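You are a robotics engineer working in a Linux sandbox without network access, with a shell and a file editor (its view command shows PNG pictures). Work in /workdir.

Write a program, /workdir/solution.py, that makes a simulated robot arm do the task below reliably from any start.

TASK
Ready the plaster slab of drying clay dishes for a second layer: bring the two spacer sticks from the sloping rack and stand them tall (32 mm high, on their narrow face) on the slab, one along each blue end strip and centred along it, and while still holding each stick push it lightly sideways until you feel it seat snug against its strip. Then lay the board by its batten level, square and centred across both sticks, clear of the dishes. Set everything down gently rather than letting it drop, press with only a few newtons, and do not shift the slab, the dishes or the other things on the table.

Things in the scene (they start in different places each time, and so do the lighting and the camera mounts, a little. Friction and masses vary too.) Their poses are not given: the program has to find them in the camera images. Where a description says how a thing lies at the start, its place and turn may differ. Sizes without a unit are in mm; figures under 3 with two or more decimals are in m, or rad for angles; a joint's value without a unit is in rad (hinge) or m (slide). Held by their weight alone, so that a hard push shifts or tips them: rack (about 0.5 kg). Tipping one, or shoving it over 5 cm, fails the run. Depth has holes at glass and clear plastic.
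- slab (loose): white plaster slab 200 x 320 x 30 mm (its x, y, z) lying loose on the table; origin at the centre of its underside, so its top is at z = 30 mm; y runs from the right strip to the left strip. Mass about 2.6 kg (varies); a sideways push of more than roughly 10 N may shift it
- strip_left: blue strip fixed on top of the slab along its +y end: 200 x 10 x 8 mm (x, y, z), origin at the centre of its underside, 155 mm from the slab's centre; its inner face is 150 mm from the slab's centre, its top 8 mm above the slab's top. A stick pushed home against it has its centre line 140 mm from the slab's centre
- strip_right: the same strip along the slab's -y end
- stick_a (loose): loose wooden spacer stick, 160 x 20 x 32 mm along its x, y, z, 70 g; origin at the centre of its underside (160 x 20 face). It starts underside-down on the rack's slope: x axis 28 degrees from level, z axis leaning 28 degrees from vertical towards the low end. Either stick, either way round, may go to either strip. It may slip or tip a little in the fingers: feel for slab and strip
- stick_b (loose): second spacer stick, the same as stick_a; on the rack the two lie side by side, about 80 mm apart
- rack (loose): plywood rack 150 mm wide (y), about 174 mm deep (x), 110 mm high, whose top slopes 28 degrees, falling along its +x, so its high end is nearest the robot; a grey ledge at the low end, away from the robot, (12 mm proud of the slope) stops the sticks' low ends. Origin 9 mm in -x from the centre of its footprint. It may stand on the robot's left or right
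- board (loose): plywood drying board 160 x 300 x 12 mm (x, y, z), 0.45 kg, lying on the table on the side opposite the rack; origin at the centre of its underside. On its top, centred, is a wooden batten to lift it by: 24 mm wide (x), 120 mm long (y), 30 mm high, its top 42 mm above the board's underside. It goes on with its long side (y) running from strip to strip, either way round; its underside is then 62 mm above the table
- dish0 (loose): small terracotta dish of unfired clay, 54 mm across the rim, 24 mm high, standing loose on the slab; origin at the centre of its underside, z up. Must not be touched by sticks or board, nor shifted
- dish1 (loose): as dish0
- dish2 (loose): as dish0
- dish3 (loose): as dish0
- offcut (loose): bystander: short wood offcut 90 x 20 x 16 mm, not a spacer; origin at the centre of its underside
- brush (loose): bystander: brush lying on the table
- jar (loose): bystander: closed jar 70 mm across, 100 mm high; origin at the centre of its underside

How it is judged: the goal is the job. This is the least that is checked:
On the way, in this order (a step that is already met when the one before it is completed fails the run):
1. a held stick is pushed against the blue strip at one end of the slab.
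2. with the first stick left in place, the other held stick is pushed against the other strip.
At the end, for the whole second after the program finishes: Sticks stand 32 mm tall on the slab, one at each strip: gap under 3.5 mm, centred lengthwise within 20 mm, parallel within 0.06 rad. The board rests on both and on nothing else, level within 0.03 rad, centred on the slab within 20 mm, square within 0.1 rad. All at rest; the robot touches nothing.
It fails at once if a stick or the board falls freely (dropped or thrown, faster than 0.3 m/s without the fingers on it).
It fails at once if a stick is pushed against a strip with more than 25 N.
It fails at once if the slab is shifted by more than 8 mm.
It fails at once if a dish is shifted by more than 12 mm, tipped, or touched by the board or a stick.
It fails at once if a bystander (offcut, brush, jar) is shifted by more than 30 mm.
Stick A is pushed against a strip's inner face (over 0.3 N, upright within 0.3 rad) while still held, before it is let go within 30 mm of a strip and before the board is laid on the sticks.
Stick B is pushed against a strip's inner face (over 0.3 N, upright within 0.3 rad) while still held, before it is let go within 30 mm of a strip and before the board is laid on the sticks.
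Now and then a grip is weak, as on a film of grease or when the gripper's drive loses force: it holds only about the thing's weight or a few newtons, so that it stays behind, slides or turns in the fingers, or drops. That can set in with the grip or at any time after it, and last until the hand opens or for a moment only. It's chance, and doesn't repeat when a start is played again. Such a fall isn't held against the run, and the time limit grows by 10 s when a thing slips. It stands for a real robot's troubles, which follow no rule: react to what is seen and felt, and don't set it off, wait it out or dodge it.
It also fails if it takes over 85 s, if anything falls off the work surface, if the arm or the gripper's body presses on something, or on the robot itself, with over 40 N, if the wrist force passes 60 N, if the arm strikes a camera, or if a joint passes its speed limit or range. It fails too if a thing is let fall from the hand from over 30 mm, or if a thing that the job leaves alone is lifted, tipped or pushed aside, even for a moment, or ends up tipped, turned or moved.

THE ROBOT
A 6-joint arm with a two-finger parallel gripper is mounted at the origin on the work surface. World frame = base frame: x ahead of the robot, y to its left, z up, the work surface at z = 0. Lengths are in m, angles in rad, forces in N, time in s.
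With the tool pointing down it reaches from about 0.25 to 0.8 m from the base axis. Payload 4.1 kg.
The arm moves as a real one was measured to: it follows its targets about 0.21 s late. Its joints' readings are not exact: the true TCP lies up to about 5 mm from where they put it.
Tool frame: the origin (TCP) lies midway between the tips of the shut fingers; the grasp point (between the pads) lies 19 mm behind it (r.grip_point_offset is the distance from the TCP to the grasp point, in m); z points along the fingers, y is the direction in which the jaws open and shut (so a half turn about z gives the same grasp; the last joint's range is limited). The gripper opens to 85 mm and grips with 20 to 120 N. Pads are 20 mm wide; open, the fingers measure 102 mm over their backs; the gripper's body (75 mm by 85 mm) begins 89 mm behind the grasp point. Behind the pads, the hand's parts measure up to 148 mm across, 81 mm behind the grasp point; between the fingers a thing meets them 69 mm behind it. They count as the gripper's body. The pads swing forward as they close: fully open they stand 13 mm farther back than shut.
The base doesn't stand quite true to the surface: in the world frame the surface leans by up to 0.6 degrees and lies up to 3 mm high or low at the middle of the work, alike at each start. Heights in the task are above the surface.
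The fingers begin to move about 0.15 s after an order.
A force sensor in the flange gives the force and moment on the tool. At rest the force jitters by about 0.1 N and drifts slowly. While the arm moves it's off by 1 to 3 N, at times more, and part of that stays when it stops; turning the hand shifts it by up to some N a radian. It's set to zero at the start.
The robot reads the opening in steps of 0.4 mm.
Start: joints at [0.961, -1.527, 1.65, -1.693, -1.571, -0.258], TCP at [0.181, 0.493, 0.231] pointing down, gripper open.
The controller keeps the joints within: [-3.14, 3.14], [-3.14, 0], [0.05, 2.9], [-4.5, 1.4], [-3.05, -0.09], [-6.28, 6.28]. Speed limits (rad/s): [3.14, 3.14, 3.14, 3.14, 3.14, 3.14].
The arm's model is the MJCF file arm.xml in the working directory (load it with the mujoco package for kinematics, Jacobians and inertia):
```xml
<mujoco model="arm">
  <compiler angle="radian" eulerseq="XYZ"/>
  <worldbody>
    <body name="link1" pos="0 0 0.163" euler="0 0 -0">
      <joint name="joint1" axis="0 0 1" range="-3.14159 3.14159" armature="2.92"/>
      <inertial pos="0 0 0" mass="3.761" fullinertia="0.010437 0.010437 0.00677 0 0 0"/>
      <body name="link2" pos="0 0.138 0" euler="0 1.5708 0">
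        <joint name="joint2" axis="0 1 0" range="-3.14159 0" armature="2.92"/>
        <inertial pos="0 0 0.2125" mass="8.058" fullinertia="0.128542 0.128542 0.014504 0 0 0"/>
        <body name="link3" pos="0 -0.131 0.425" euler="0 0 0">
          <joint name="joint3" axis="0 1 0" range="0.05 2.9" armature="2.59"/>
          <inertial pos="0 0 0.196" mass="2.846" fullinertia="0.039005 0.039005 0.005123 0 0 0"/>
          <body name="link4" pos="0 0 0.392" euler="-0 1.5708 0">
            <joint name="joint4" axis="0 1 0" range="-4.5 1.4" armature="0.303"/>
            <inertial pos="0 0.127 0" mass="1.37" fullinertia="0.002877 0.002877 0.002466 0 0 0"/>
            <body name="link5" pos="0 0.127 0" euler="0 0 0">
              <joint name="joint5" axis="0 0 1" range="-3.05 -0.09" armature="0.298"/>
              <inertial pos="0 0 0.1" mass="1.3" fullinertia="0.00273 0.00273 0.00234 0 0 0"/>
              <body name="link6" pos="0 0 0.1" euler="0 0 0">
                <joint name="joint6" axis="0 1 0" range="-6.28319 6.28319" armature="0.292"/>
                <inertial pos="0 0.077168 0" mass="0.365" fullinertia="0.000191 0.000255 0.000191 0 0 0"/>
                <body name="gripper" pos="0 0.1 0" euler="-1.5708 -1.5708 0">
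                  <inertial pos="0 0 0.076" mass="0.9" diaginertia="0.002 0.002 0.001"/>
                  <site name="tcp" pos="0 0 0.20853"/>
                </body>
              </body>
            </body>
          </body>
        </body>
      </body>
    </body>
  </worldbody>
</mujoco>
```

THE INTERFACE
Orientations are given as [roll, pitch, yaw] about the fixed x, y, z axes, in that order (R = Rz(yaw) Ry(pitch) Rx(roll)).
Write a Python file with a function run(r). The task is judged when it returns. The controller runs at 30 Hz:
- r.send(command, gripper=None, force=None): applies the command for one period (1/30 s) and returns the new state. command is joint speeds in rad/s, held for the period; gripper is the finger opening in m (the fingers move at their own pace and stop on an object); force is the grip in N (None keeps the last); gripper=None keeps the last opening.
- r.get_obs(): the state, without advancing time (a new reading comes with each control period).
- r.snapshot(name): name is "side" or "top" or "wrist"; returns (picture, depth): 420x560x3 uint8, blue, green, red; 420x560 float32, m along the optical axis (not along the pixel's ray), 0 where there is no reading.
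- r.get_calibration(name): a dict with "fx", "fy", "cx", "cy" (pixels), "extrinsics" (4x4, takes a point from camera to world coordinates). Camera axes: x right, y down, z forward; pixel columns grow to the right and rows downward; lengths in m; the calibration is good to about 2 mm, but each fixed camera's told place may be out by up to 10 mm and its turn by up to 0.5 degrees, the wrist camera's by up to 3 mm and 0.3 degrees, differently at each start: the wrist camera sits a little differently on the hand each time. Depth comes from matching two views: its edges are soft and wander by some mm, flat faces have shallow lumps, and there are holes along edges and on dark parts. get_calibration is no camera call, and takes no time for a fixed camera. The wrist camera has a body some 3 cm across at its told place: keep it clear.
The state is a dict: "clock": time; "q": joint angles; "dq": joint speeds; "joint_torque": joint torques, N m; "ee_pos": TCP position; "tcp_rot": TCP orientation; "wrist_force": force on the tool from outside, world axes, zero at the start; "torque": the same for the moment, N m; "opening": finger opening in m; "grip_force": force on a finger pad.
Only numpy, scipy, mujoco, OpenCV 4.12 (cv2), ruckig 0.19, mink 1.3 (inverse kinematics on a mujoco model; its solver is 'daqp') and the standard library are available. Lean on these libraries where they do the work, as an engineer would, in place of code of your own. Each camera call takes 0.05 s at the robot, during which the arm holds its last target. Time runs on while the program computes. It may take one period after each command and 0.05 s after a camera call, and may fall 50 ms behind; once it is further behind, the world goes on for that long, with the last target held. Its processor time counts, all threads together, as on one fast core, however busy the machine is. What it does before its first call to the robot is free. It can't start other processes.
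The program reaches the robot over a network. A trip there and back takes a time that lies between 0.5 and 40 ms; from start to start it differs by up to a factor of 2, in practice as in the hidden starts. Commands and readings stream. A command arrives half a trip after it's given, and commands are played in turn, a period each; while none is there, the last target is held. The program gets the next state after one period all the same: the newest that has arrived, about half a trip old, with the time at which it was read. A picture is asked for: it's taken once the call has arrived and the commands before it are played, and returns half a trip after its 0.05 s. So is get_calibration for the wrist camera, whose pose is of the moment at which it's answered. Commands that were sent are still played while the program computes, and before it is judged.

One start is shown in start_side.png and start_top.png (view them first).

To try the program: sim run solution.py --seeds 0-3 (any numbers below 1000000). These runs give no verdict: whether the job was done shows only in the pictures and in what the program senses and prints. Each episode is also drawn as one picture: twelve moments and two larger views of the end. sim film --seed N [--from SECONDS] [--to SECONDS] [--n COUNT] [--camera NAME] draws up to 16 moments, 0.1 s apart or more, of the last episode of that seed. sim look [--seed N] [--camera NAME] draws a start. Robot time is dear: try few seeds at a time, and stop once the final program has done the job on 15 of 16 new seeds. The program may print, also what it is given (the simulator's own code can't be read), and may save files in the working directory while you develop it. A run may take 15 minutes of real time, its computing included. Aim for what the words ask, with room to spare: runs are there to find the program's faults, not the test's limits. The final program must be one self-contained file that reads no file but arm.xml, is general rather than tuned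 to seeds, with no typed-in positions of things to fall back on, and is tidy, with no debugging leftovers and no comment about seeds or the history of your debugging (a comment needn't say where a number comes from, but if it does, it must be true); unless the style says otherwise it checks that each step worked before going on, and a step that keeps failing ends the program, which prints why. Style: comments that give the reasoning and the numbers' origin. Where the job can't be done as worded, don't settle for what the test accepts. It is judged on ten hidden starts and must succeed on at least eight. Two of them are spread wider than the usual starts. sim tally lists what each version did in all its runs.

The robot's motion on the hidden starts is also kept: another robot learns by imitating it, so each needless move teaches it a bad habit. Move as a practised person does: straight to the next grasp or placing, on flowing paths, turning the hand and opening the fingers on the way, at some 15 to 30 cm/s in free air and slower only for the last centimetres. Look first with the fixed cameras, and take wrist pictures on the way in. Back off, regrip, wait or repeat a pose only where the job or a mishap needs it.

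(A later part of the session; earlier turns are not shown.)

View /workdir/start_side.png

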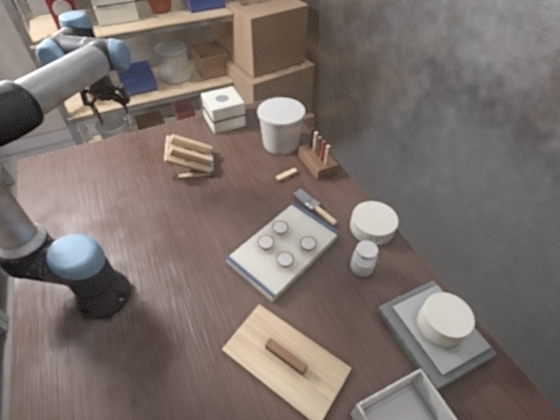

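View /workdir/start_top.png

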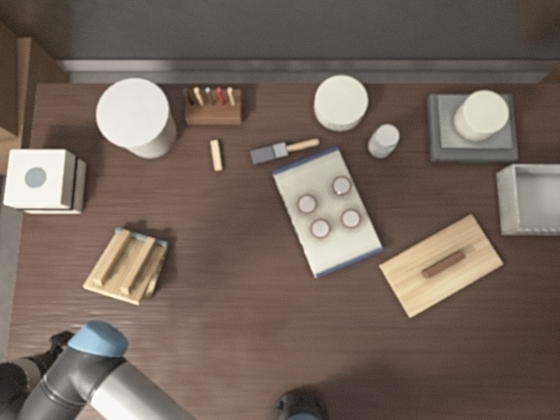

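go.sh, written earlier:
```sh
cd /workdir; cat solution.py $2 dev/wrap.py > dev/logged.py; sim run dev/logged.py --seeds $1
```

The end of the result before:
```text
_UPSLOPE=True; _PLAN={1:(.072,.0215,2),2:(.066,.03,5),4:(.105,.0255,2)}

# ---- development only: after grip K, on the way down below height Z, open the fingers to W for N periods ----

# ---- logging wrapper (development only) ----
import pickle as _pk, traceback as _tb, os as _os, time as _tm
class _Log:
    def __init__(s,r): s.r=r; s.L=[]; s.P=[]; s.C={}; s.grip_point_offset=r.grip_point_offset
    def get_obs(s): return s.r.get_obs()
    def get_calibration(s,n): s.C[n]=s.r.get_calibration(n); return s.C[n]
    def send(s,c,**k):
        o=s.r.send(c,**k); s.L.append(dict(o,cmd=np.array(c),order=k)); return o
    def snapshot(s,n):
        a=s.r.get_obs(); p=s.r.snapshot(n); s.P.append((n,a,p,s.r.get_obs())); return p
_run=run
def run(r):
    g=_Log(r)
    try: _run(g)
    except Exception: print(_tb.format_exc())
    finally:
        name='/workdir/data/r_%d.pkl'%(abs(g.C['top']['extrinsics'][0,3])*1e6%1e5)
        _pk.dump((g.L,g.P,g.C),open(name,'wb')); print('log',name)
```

```bash
cd /workdir && (echo '_UPSLOPE=True; _PLAN={1:(.072,.0215,2)}'; cat dev/late.py) > dev/inj.py && sh dev/go.sh 23 dev/inj.py
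```

```text
seed 23: ran (33.66 s, 0.17 s of it while the program computed)
  peaks (forces smoothed over 0.04 s; joint_speed as a share of its limit): {'wrist_N': 40.56, 'joint_speed': 0.53}
  printed:
    pick [-0.0019 -0.0088  0.0023 -0.0017  0.0144 -0.    ] [ 0.004  0.    -0.017  0.    -0.244  0.   ]
    fine [-0.0001 -0.0006 -0.0013  0.0071 -0.0021  0.    ]
    held [ 0.0054 -0.0019 -0.0166 -0.0073 -0.2446  0.0018]
    strip [-0.001   0.0028  0.0061  0.0085 -0.0125 -0.0083] 0.113
    held [ 4.800e-03 -1.000e-04 -1.670e-02 -5.800e-03 -2.446e-01 -4.000e-04]
    strip [-0.002   0.001   0.0006 -0.0051  0.0032 -0.0005] 0.12
    inject 1 7.42
    inject 1 7.46
    down True [-0.0018 -0.0028  0.0102  0.0037  0.0029  0.0025] 7.7583
    held [ 0.0072 -0.0003 -0.0276 -0.0099 -0.248   0.001 ]
    down True [ 0.     -0.     -0.0002 -0.     -0.     -0.    ] 9.9
    contact -0.0021081861644378697
    side True [-0.      0.0003 -0.0001  0.     -0.     -0.0004] 11.4
    error [-2.0000e-04  1.0000e-04 -8.0000e-04 -3.1384e+00 -2.0000e-03 -4.0000e-04]
    pick [-0.0009  0.0009  0.001   0.0037  0.0138 -0.    ] [ 0.     0.    -0.015  0.     0.    -0.   ]
    fine [-0.0003  0.0013 -0.0003 -0.0039 -0.0022 -0.    ]
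    The second stick, at 15.4 s: the grip went weak.
    found [ 0.407 -0.381  0.066  2.955 -0.476  0.003] (0.16, 0.02, 0.032)
    held [-0.0001  0.0002 -0.0153  0.0018  0.     -0.    ]
    strip [ 0.002   0.0003  0.0008  0.0048 -0.0018  0.0004] 0.164
    held [-0.0005 -0.     -0.0153  0.0015 -0.0004 -0.    ]
    strip [-0.001  -0.0007  0.0003 -0.0059  0.0012  0.0028] 0.123
    down True [-0. -0.  0.  0. -0. -0.] 20.8667
    contact 0.022643600284938573
    side True [ 0.     -0.0006  0.0001 -0.      0.      0.0008] 22.5
    error [-5.000e-04  3.000e-04  0.000e+00  3.141e+00 -1.000e-04  8.000e-04]
    pick [ 0.0058 -0.0041  0.0064  0.0134  0.01    0.    ] [ 0.    0.   -0.02  0.    0.    0.  ]
    fine [ 0.0006 -0.0004 -0.0001 -0.0057  0.0005 -0.    ]
    held [ 0.0005  0.0002 -0.0206 -0.003   0.0009  0.    ]
    held [ 0.0004 -0.0002 -0.0206  0.0012  0.0009  0.    ]
    down True [ 0.0001  0.      0.0003 -0.     -0.0002 -0.    ] 30.9583
    error [-0.      0.0005 -0.0002 -0.0066  0.0071 -0.    ]
    Both sticks are seated and the board lies on them.
    log /workdir/data/r_26520.pkl
seed 23 drawn, picture: /workdir/pics/film_40_23.png
1 run
```

```bash
cd /workdir && cp solution.py dev/src.py && grep -v '# DEBUG' dev/src.py > solution.py && grep -n 'print(' solution.py; awk 'length>120{print FILENAME": "FNR": "length}' solution.py; python -m pyflakes solution.py 2>&1 | head; grep -n -i 'seed\|debug\|todo' solution.py; python - <<'E'
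import ast,re,collections
src=open('/workdir/solution.py').read()
t=ast.parse(src)
names=[n.name for n in ast.walk(t) if isinstance(n,(ast.FunctionDef,ast.ClassDef))]
names+= [x.id for n in t.body if isinstance(n,ast.Assign) for tt in n.targets for x in ast.walk(tt) if isinstance(x,ast.Name)]
for n in set(names):
    if len(re.findall(r'\b'+n+r'\b',src))<2: print('unused',n)
for f in ast.walk(t):
    if isinstance(f,ast.FunctionDef):
        st={x.id for x in ast.walk(f) if isinstance(x,ast.Name) and isinstance(x.ctx,ast.Store)}|{a.arg for a in f.args.args}
        ld={x.id for x in ast.walk(f) if isinstance(x,ast.Name) and isinstance(x.ctx,ast.Load)}
        u=st-ld-{'_','self'}
        if u: print(f.name,u)
E
wc -l solution.py; sim run solution.py --seeds 100-103
```

```text
1002:                print(f"{name}, at {self.arm.state['clock']:.1f} s: {mishap}.")
1027:        print(f"Stopped: {reason}.")
1029:        print("Both sticks are seated and the board lies on them.")
1029 solution.py
seed 100: ran (30.07 s, 0.26 s of it while the program computed)
  peaks (forces smoothed over 0.04 s; joint_speed as a share of its limit): {'wrist_N': 6.21, 'joint_speed': 0.31}
  printed:
    Both sticks are seated and the board lies on them.
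seed 101: ran (31.66 s, 0.09 s of it while the program computed)
  peaks (forces smoothed over 0.04 s; joint_speed as a share of its limit): {'wrist_N': 5.81, 'joint_speed': 0.34}
  printed:
    Both sticks are seated and the board lies on them.
seed 102: ran (29.11 s, 0.09 s of it while the program computed)
  peaks (forces smoothed over 0.04 s; joint_speed as a share of its limit): {'wrist_N': 5.9, 'joint_speed': 0.36}
  printed:
    Both sticks are seated and the board lies on them.
seed 103: ran (29.96 s, 0.18 s of it while the program computed)
  peaks (forces smoothed over 0.04 s; joint_speed as a share of its limit): {'wrist_N': 5.64, 'joint_speed': 0.43}
  printed:
    Both sticks are seated and the board lies on them.
seed 100 drawn, picture: /workdir/pics/film_44_100.png
seed 101 drawn, picture: /workdir/pics/film_44_101.png
seed 102 drawn, picture: /workdir/pics/film_44_102.png
seed 103 drawn, picture: /workdir/pics/film_44_103.png
4 run
```

View /workdir/pics/film_44_100.png

View /workdir/pics/film_44_101.png

View /workdir/pics/film_44_102.png

View /workdir/pics/film_44_103.png

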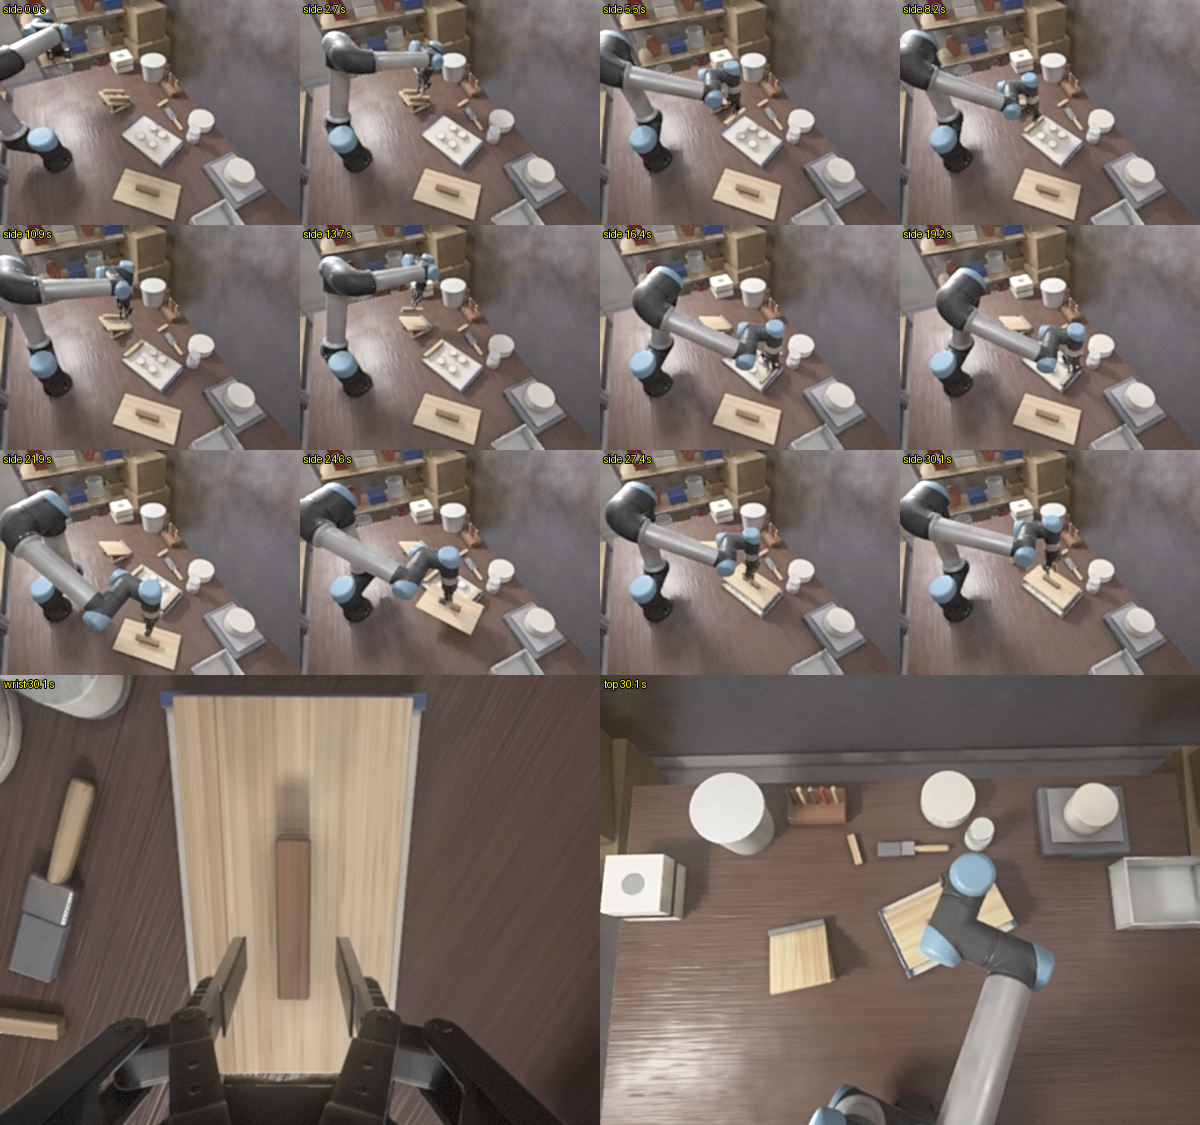

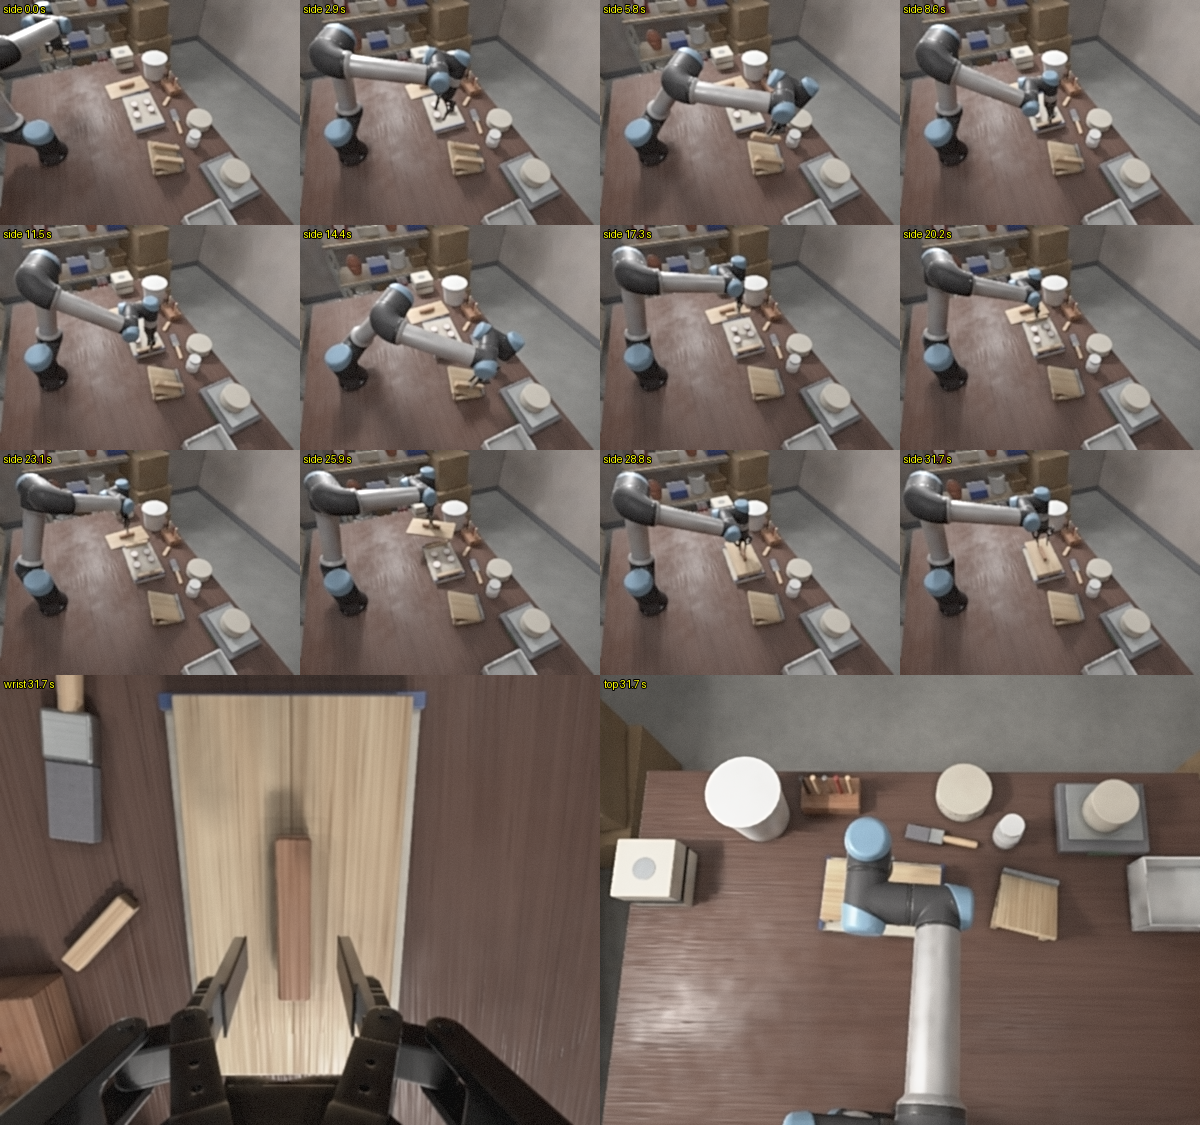

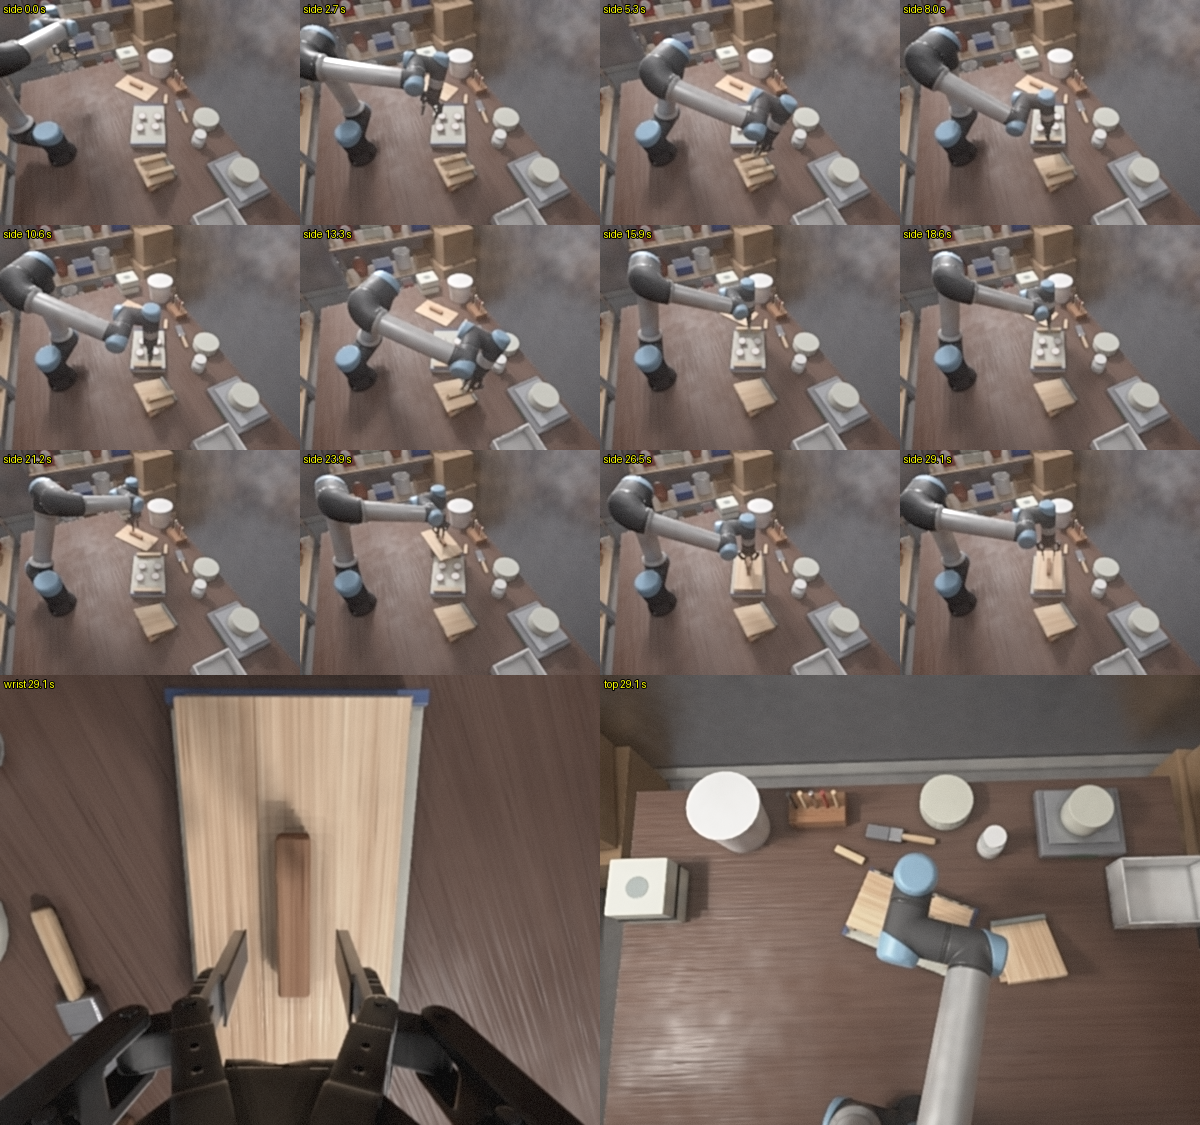

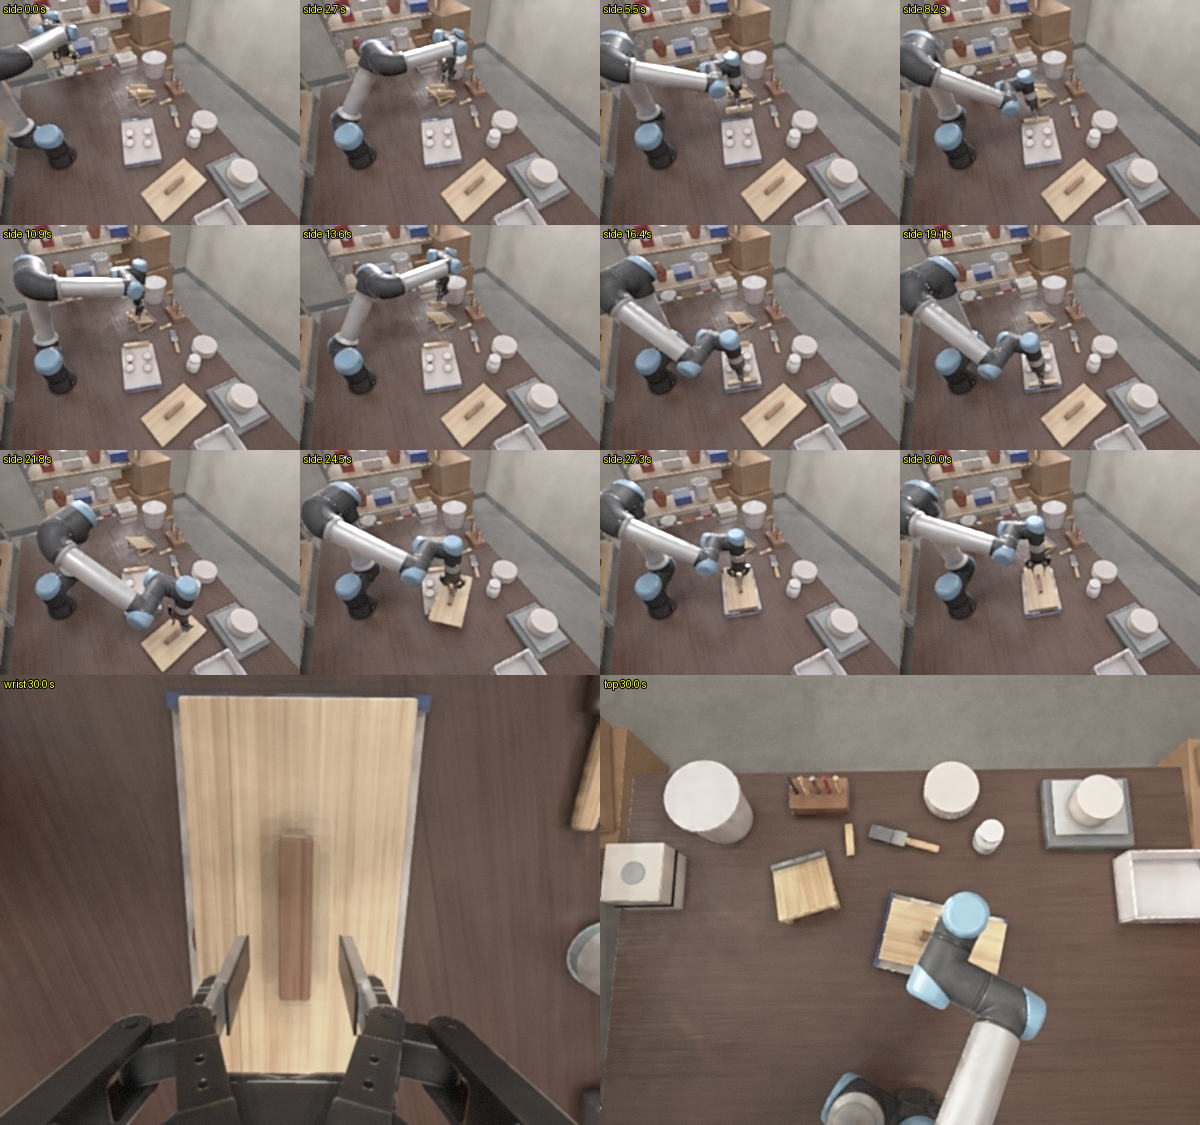

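```bash
cd /workdir && sim run solution.py --seeds 104-109
```

```text
seed 104: ran (30.92 s, 0.18 s of it while the program computed)
  peaks (forces smoothed over 0.04 s; joint_speed as a share of its limit): {'wrist_N': 5.67, 'joint_speed': 0.38}
  printed:
    Both sticks are seated and the board lies on them.
seed 105: ran (30.51 s, 0.12 s of it while the program computed)
  peaks (forces smoothed over 0.04 s; joint_speed as a share of its limit): {'wrist_N': 5.87, 'joint_speed': 0.3}
  printed:
    Both sticks are seated and the board lies on them.
seed 106: ran (30.93 s, 0.12 s of it while the program computed)
  peaks (forces smoothed over 0.04 s; joint_speed as a share of its limit): {'wrist_N': 5.74, 'joint_speed': 0.31}
  printed:
    Both sticks are seated and the board lies on them.
seed 107: ran (34.13 s, 0.15 s of it while the program computed)
  peaks (forces smoothed over 0.04 s; joint_speed as a share of its limit): {'wrist_N': 5.53, 'joint_speed': 0.39}
  printed:
    The first stick, at 5.2 s: the grip went weak.
    The first stick, at 6.8 s: the grip went weak.
    Both sticks are seated and the board lies on them.
seed 108: ran (33.79 s, 0.28 s of it while the program computed)
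  peaks (forces smoothed over 0.04 s; joint_speed as a share of its limit): {'wrist_N': 7.79, 'joint_speed': 0.41}
  printed:
    Both sticks are seated and the board lies on them.
seed 109: ran (30.94 s, 0.12 s of it while the program computed)
  peaks (forces smoothed over 0.04 s; joint_speed as a share of its limit): {'wrist_N': 4.72, 'joint_speed': 0.42}
  printed:
    The board, at 21.4 s: it slipped out of the fingers.
    Both sticks are seated and the board lies on them.
seed 104 drawn, picture: /workdir/pics/film_50_104.png
seed 105 drawn, picture: /workdir/pics/film_50_105.png
seed 106 drawn, picture: /workdir/pics/film_50_106.png
seed 107 drawn, picture: /workdir/pics/film_50_107.png
seed 108 drawn, picture: /workdir/pics/film_50_108.png
seed 109 drawn, picture: /workdir/pics/film_50_109.png
6 run
```

```bash
cd /workdir && python - <<'E'
import cv2,numpy as np
ims=[cv2.resize(cv2.imread(f'pics/film_50_{s}.png')[675:],(900,338),interpolation=cv2.INTER_AREA) for s in range(104,110)]
cv2.imwrite('pics/ends.png',np.vstack([np.hstack(ims[i:i+2]) for i in (0,2,4)]))
E
sim film --seed 109 --from 19 --to 27 --n 16 --camera wrist; sim tally | tail -2
```

View /workdir/pics/ends.png

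View /workdir/pics/film_50_108.png

```text
picture: /workdir/pics/part_2_109.png
version 13, dev/logged.py: 1 runs, on seeds 23; peak wrist force 41 N, highest fall 6 mm, largest shift of a thing to be left alone 0 mm
version 14, solution.py as it stands: 10 runs, on seeds 100-109; peak wrist force 8 N, highest fall 0 mm, largest shift of a thing to be left alone 0 mm
```

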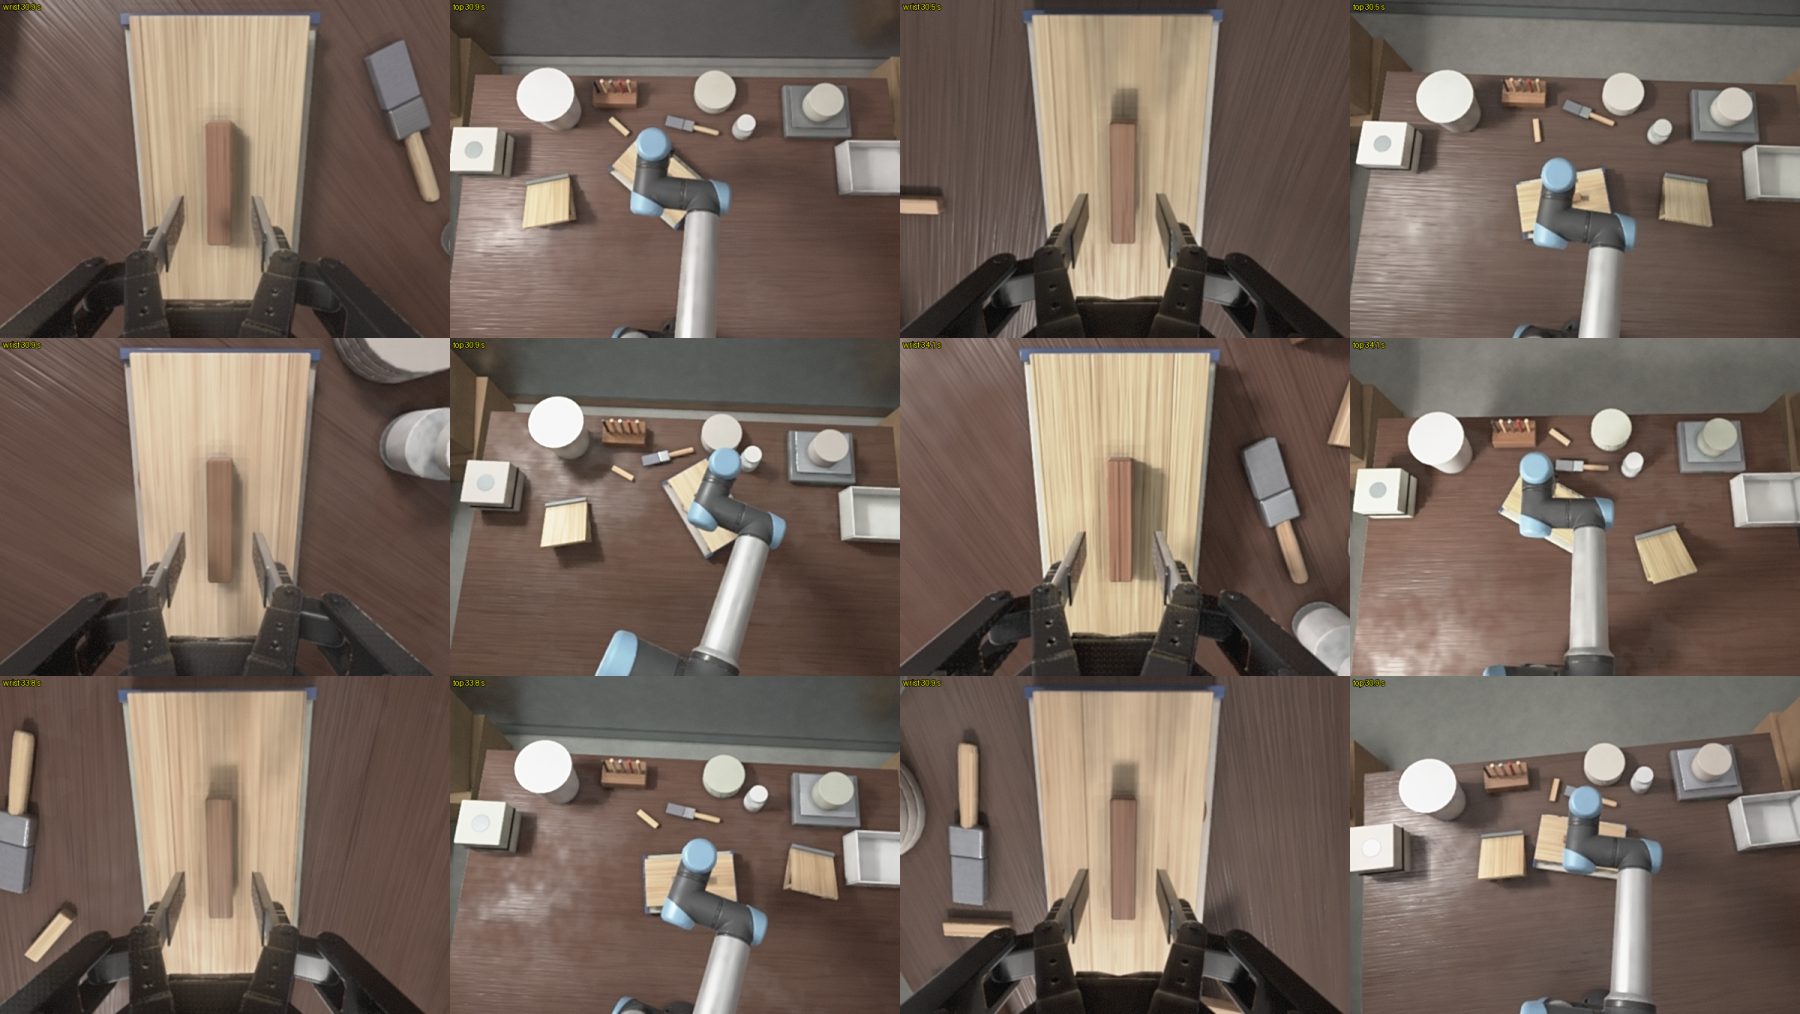

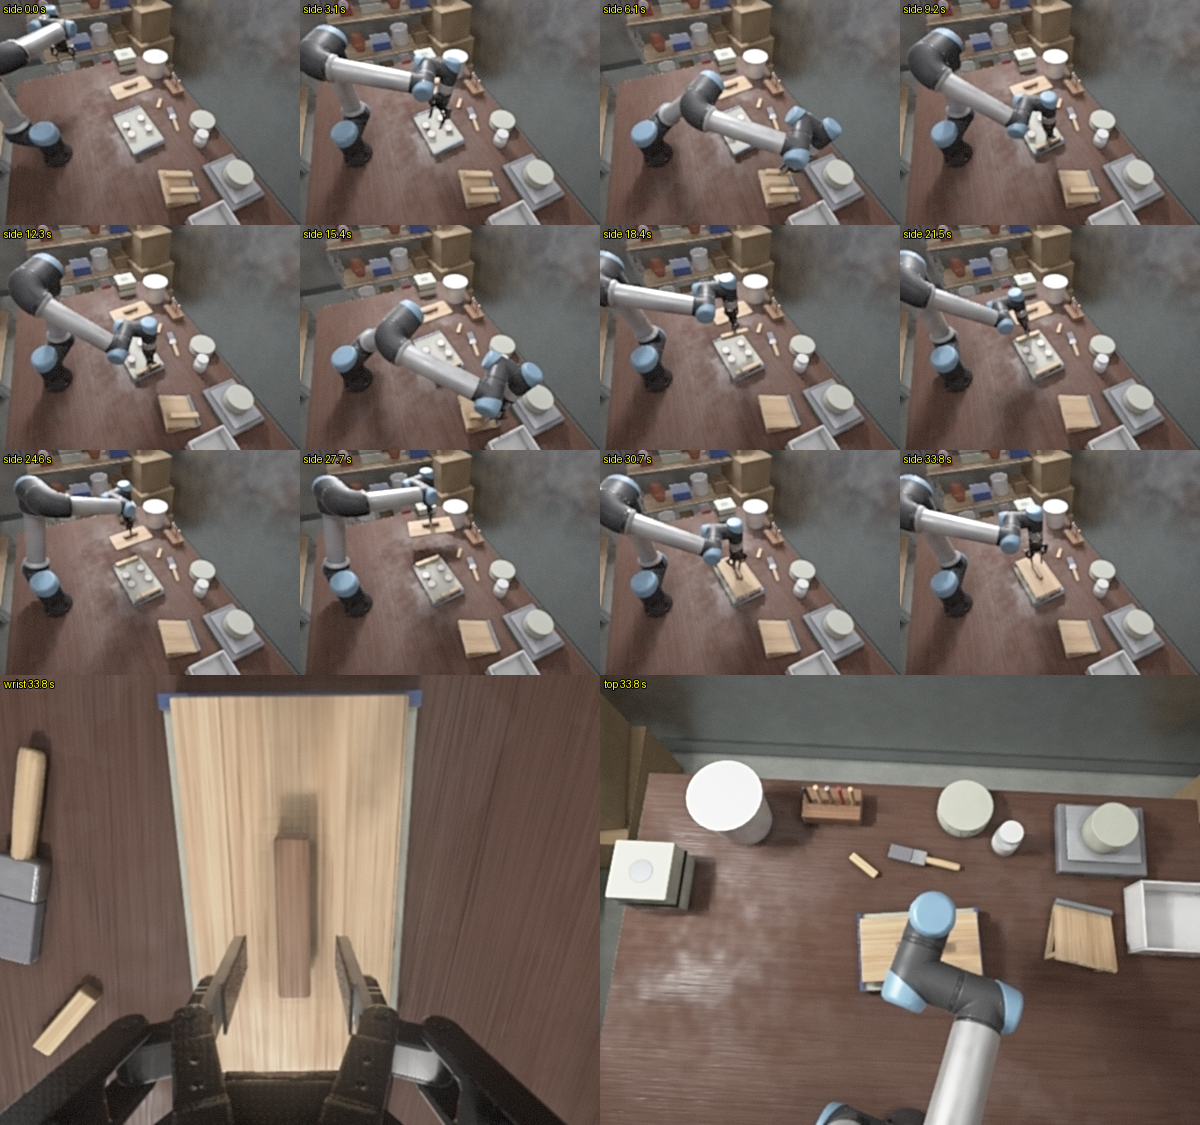

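View /workdir/pics/part_2_109.png

```bash
cd /workdir && sim run solution.py --seeds 110-115
```

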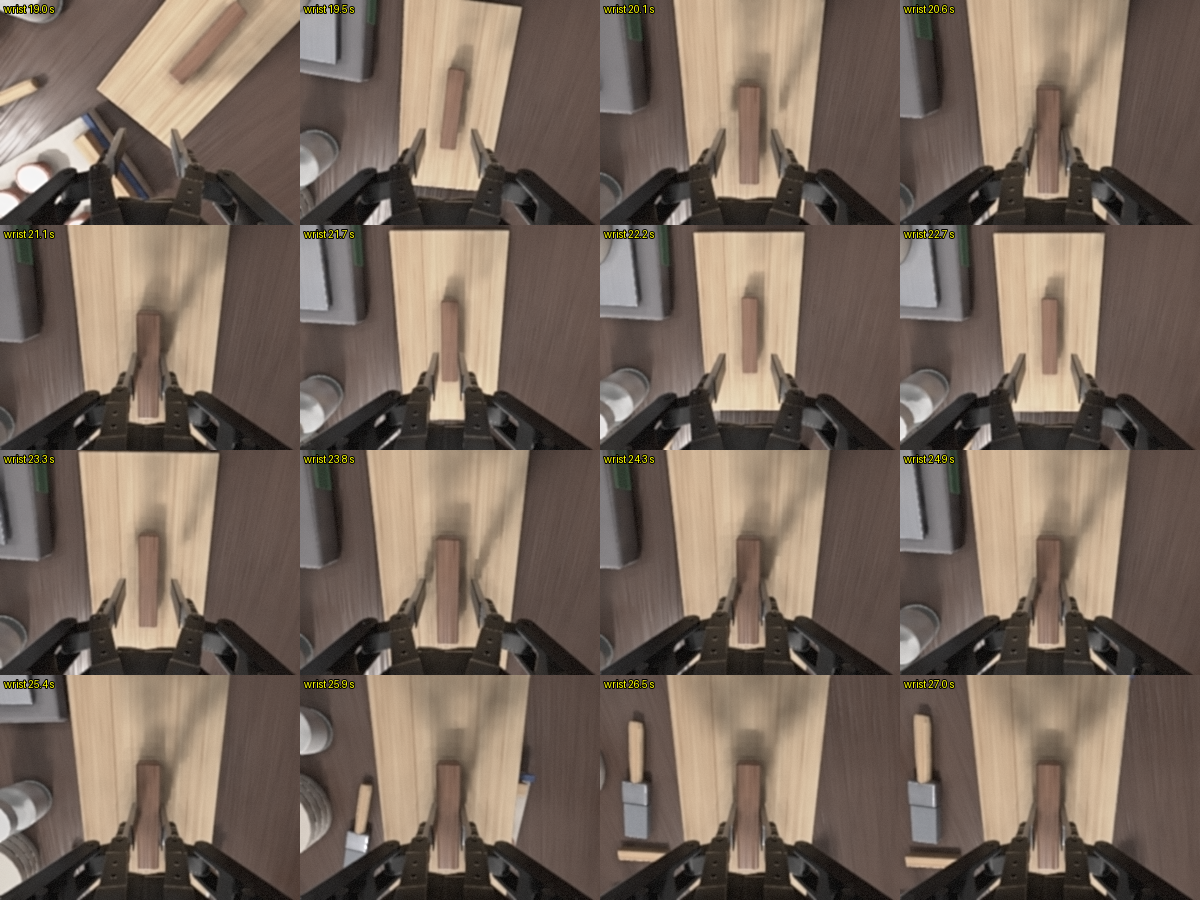

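```text
seed 110: ran (30.87 s, 0.14 s of it while the program computed)
  peaks (forces smoothed over 0.04 s; joint_speed as a share of its limit): {'wrist_N': 6.69, 'joint_speed': 0.4}
  printed:
    The second stick, at 13.4 s: the grip went weak.
    Both sticks are seated and the board lies on them.
seed 111: ran (31.86 s, 0.12 s of it while the program computed)
  peaks (forces smoothed over 0.04 s; joint_speed as a share of its limit): {'wrist_N': 6.17, 'joint_speed': 0.27}
  printed:
    Both sticks are seated and the board lies on them.
seed 112: ran (30.0 s, 0.26 s of it while the program computed)
  peaks (forces smoothed over 0.04 s; joint_speed as a share of its limit): {'wrist_N': 6.1, 'joint_speed': 0.42}
  printed:
    Both sticks are seated and the board lies on them.
seed 113: ran (31.37 s, 0.14 s of it while the program computed)
  peaks (forces smoothed over 0.04 s; joint_speed as a share of its limit): {'wrist_N': 6.07, 'joint_speed': 0.32}
  printed:
    Both sticks are seated and the board lies on them.
seed 114: ran (30.69 s, 0.16 s of it while the program computed)
  peaks (forces smoothed over 0.04 s; joint_speed as a share of its limit): {'wrist_N': 6.04, 'joint_speed': 0.29}
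  printed:
    Both sticks are seated and the board lies on them.
seed 115: ran (32.64 s, 0.16 s of it while the program computed)
  peaks (forces smoothed over 0.04 s; joint_speed as a share of its limit): {'wrist_N': 7.27, 'joint_speed': 0.58}
  printed:
    Both sticks are seated and the board lies on them.
seed 110 drawn, picture: /workdir/pics/film_56_110.png
seed 111 drawn, picture: /workdir/pics/film_56_111.png
seed 112 drawn, picture: /workdir/pics/film_56_112.png
seed 113 drawn, picture: /workdir/pics/film_56_113.png
seed 114 drawn, picture: /workdir/pics/film_56_114.png
seed 115 drawn, picture: /workdir/pics/film_56_115.png
6 run
```

```bash
cd /workdir && python - <<'E'
import cv2,numpy as np
ims=[cv2.resize(cv2.imread(f'pics/film_56_{s}.png')[675:],(900,338),interpolation=cv2.INTER_AREA) for s in range(110,116)]
cv2.imwrite('pics/ends.png',np.vstack([np.hstack(ims[i:i+2]) for i in (0,2,4)]))
E
sim film --seed 113 --from 6 --to 23 --n 16 --camera wrist; sim tally | tail -1
```

View /workdir/pics/ends.png

```text
picture: /workdir/pics/part_3_113.png
version 14, solution.py as it stands: 16 runs, on seeds 100-115; peak wrist force 8 N, highest fall 0 mm, largest shift of a thing to be left alone 0 mm
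```

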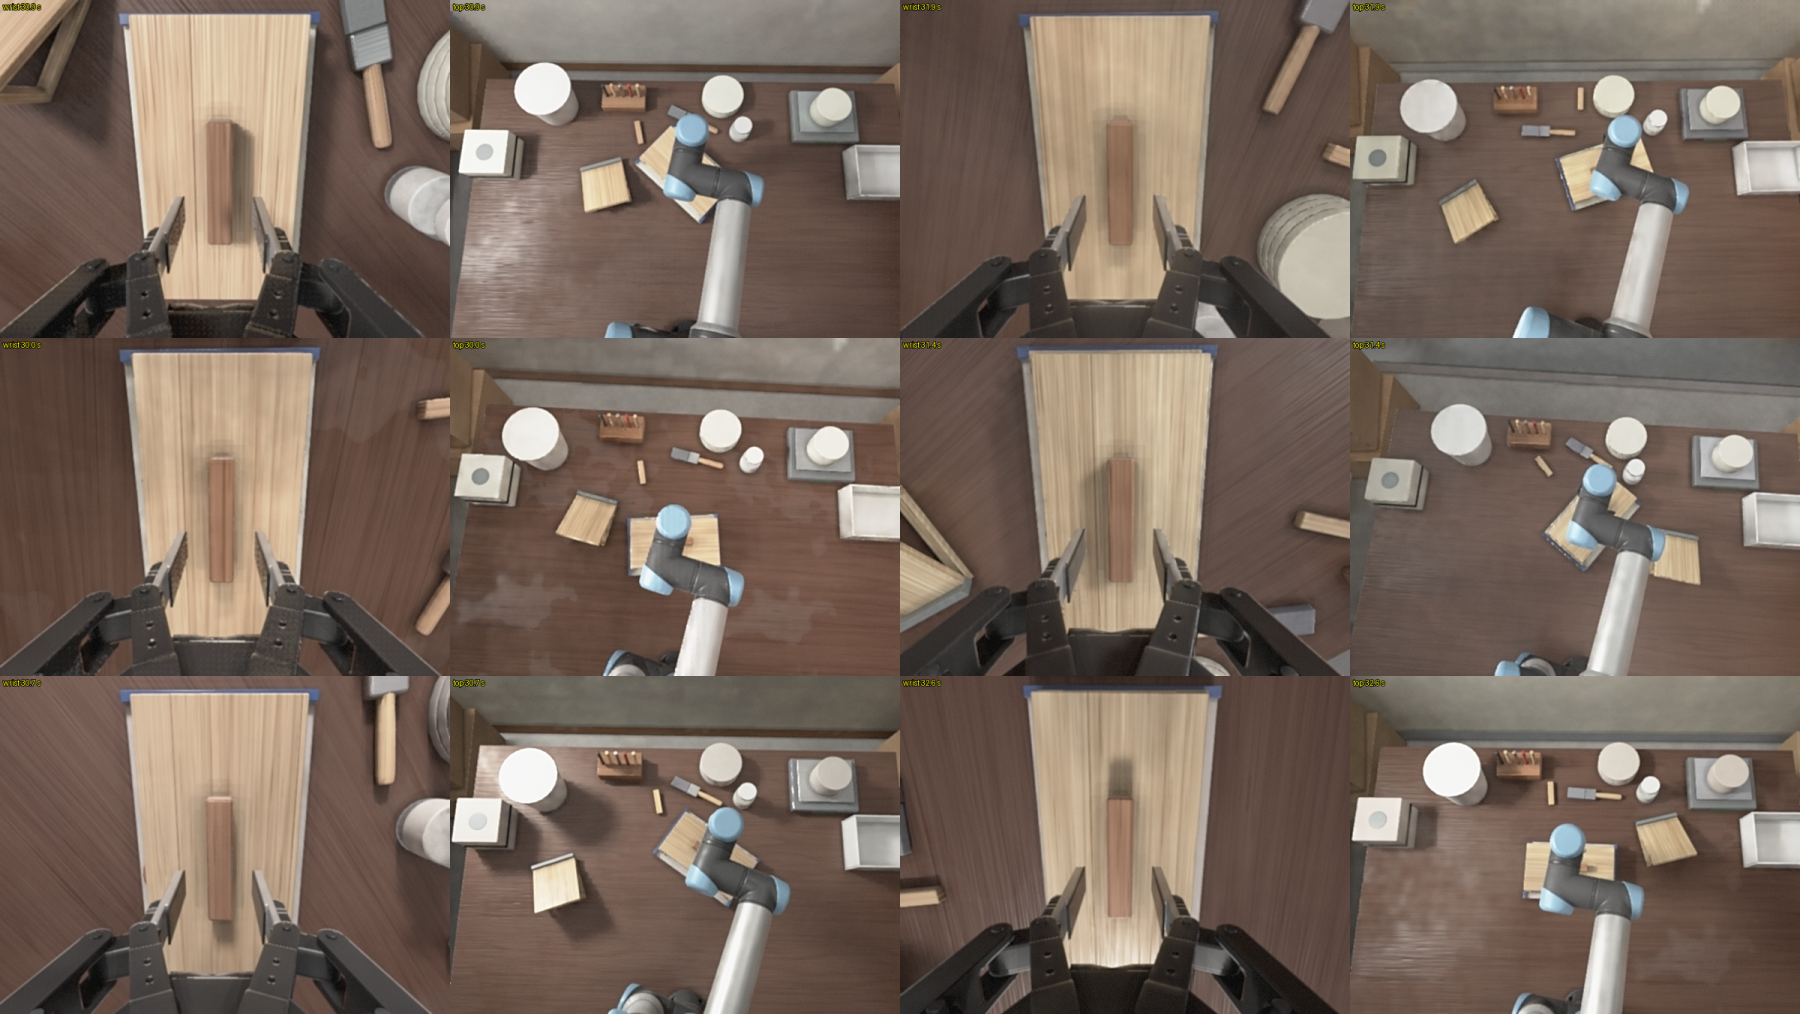

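View /workdir/pics/part_3_113.png

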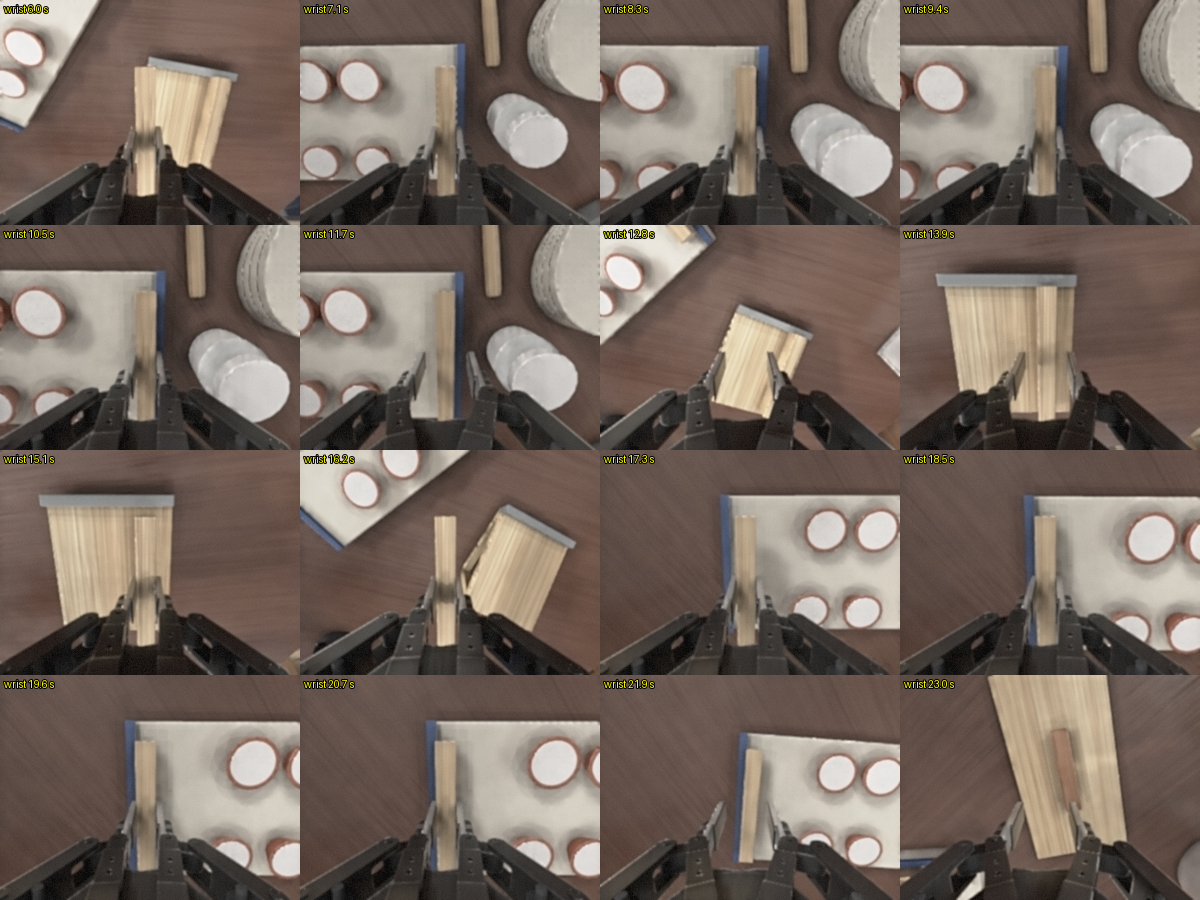

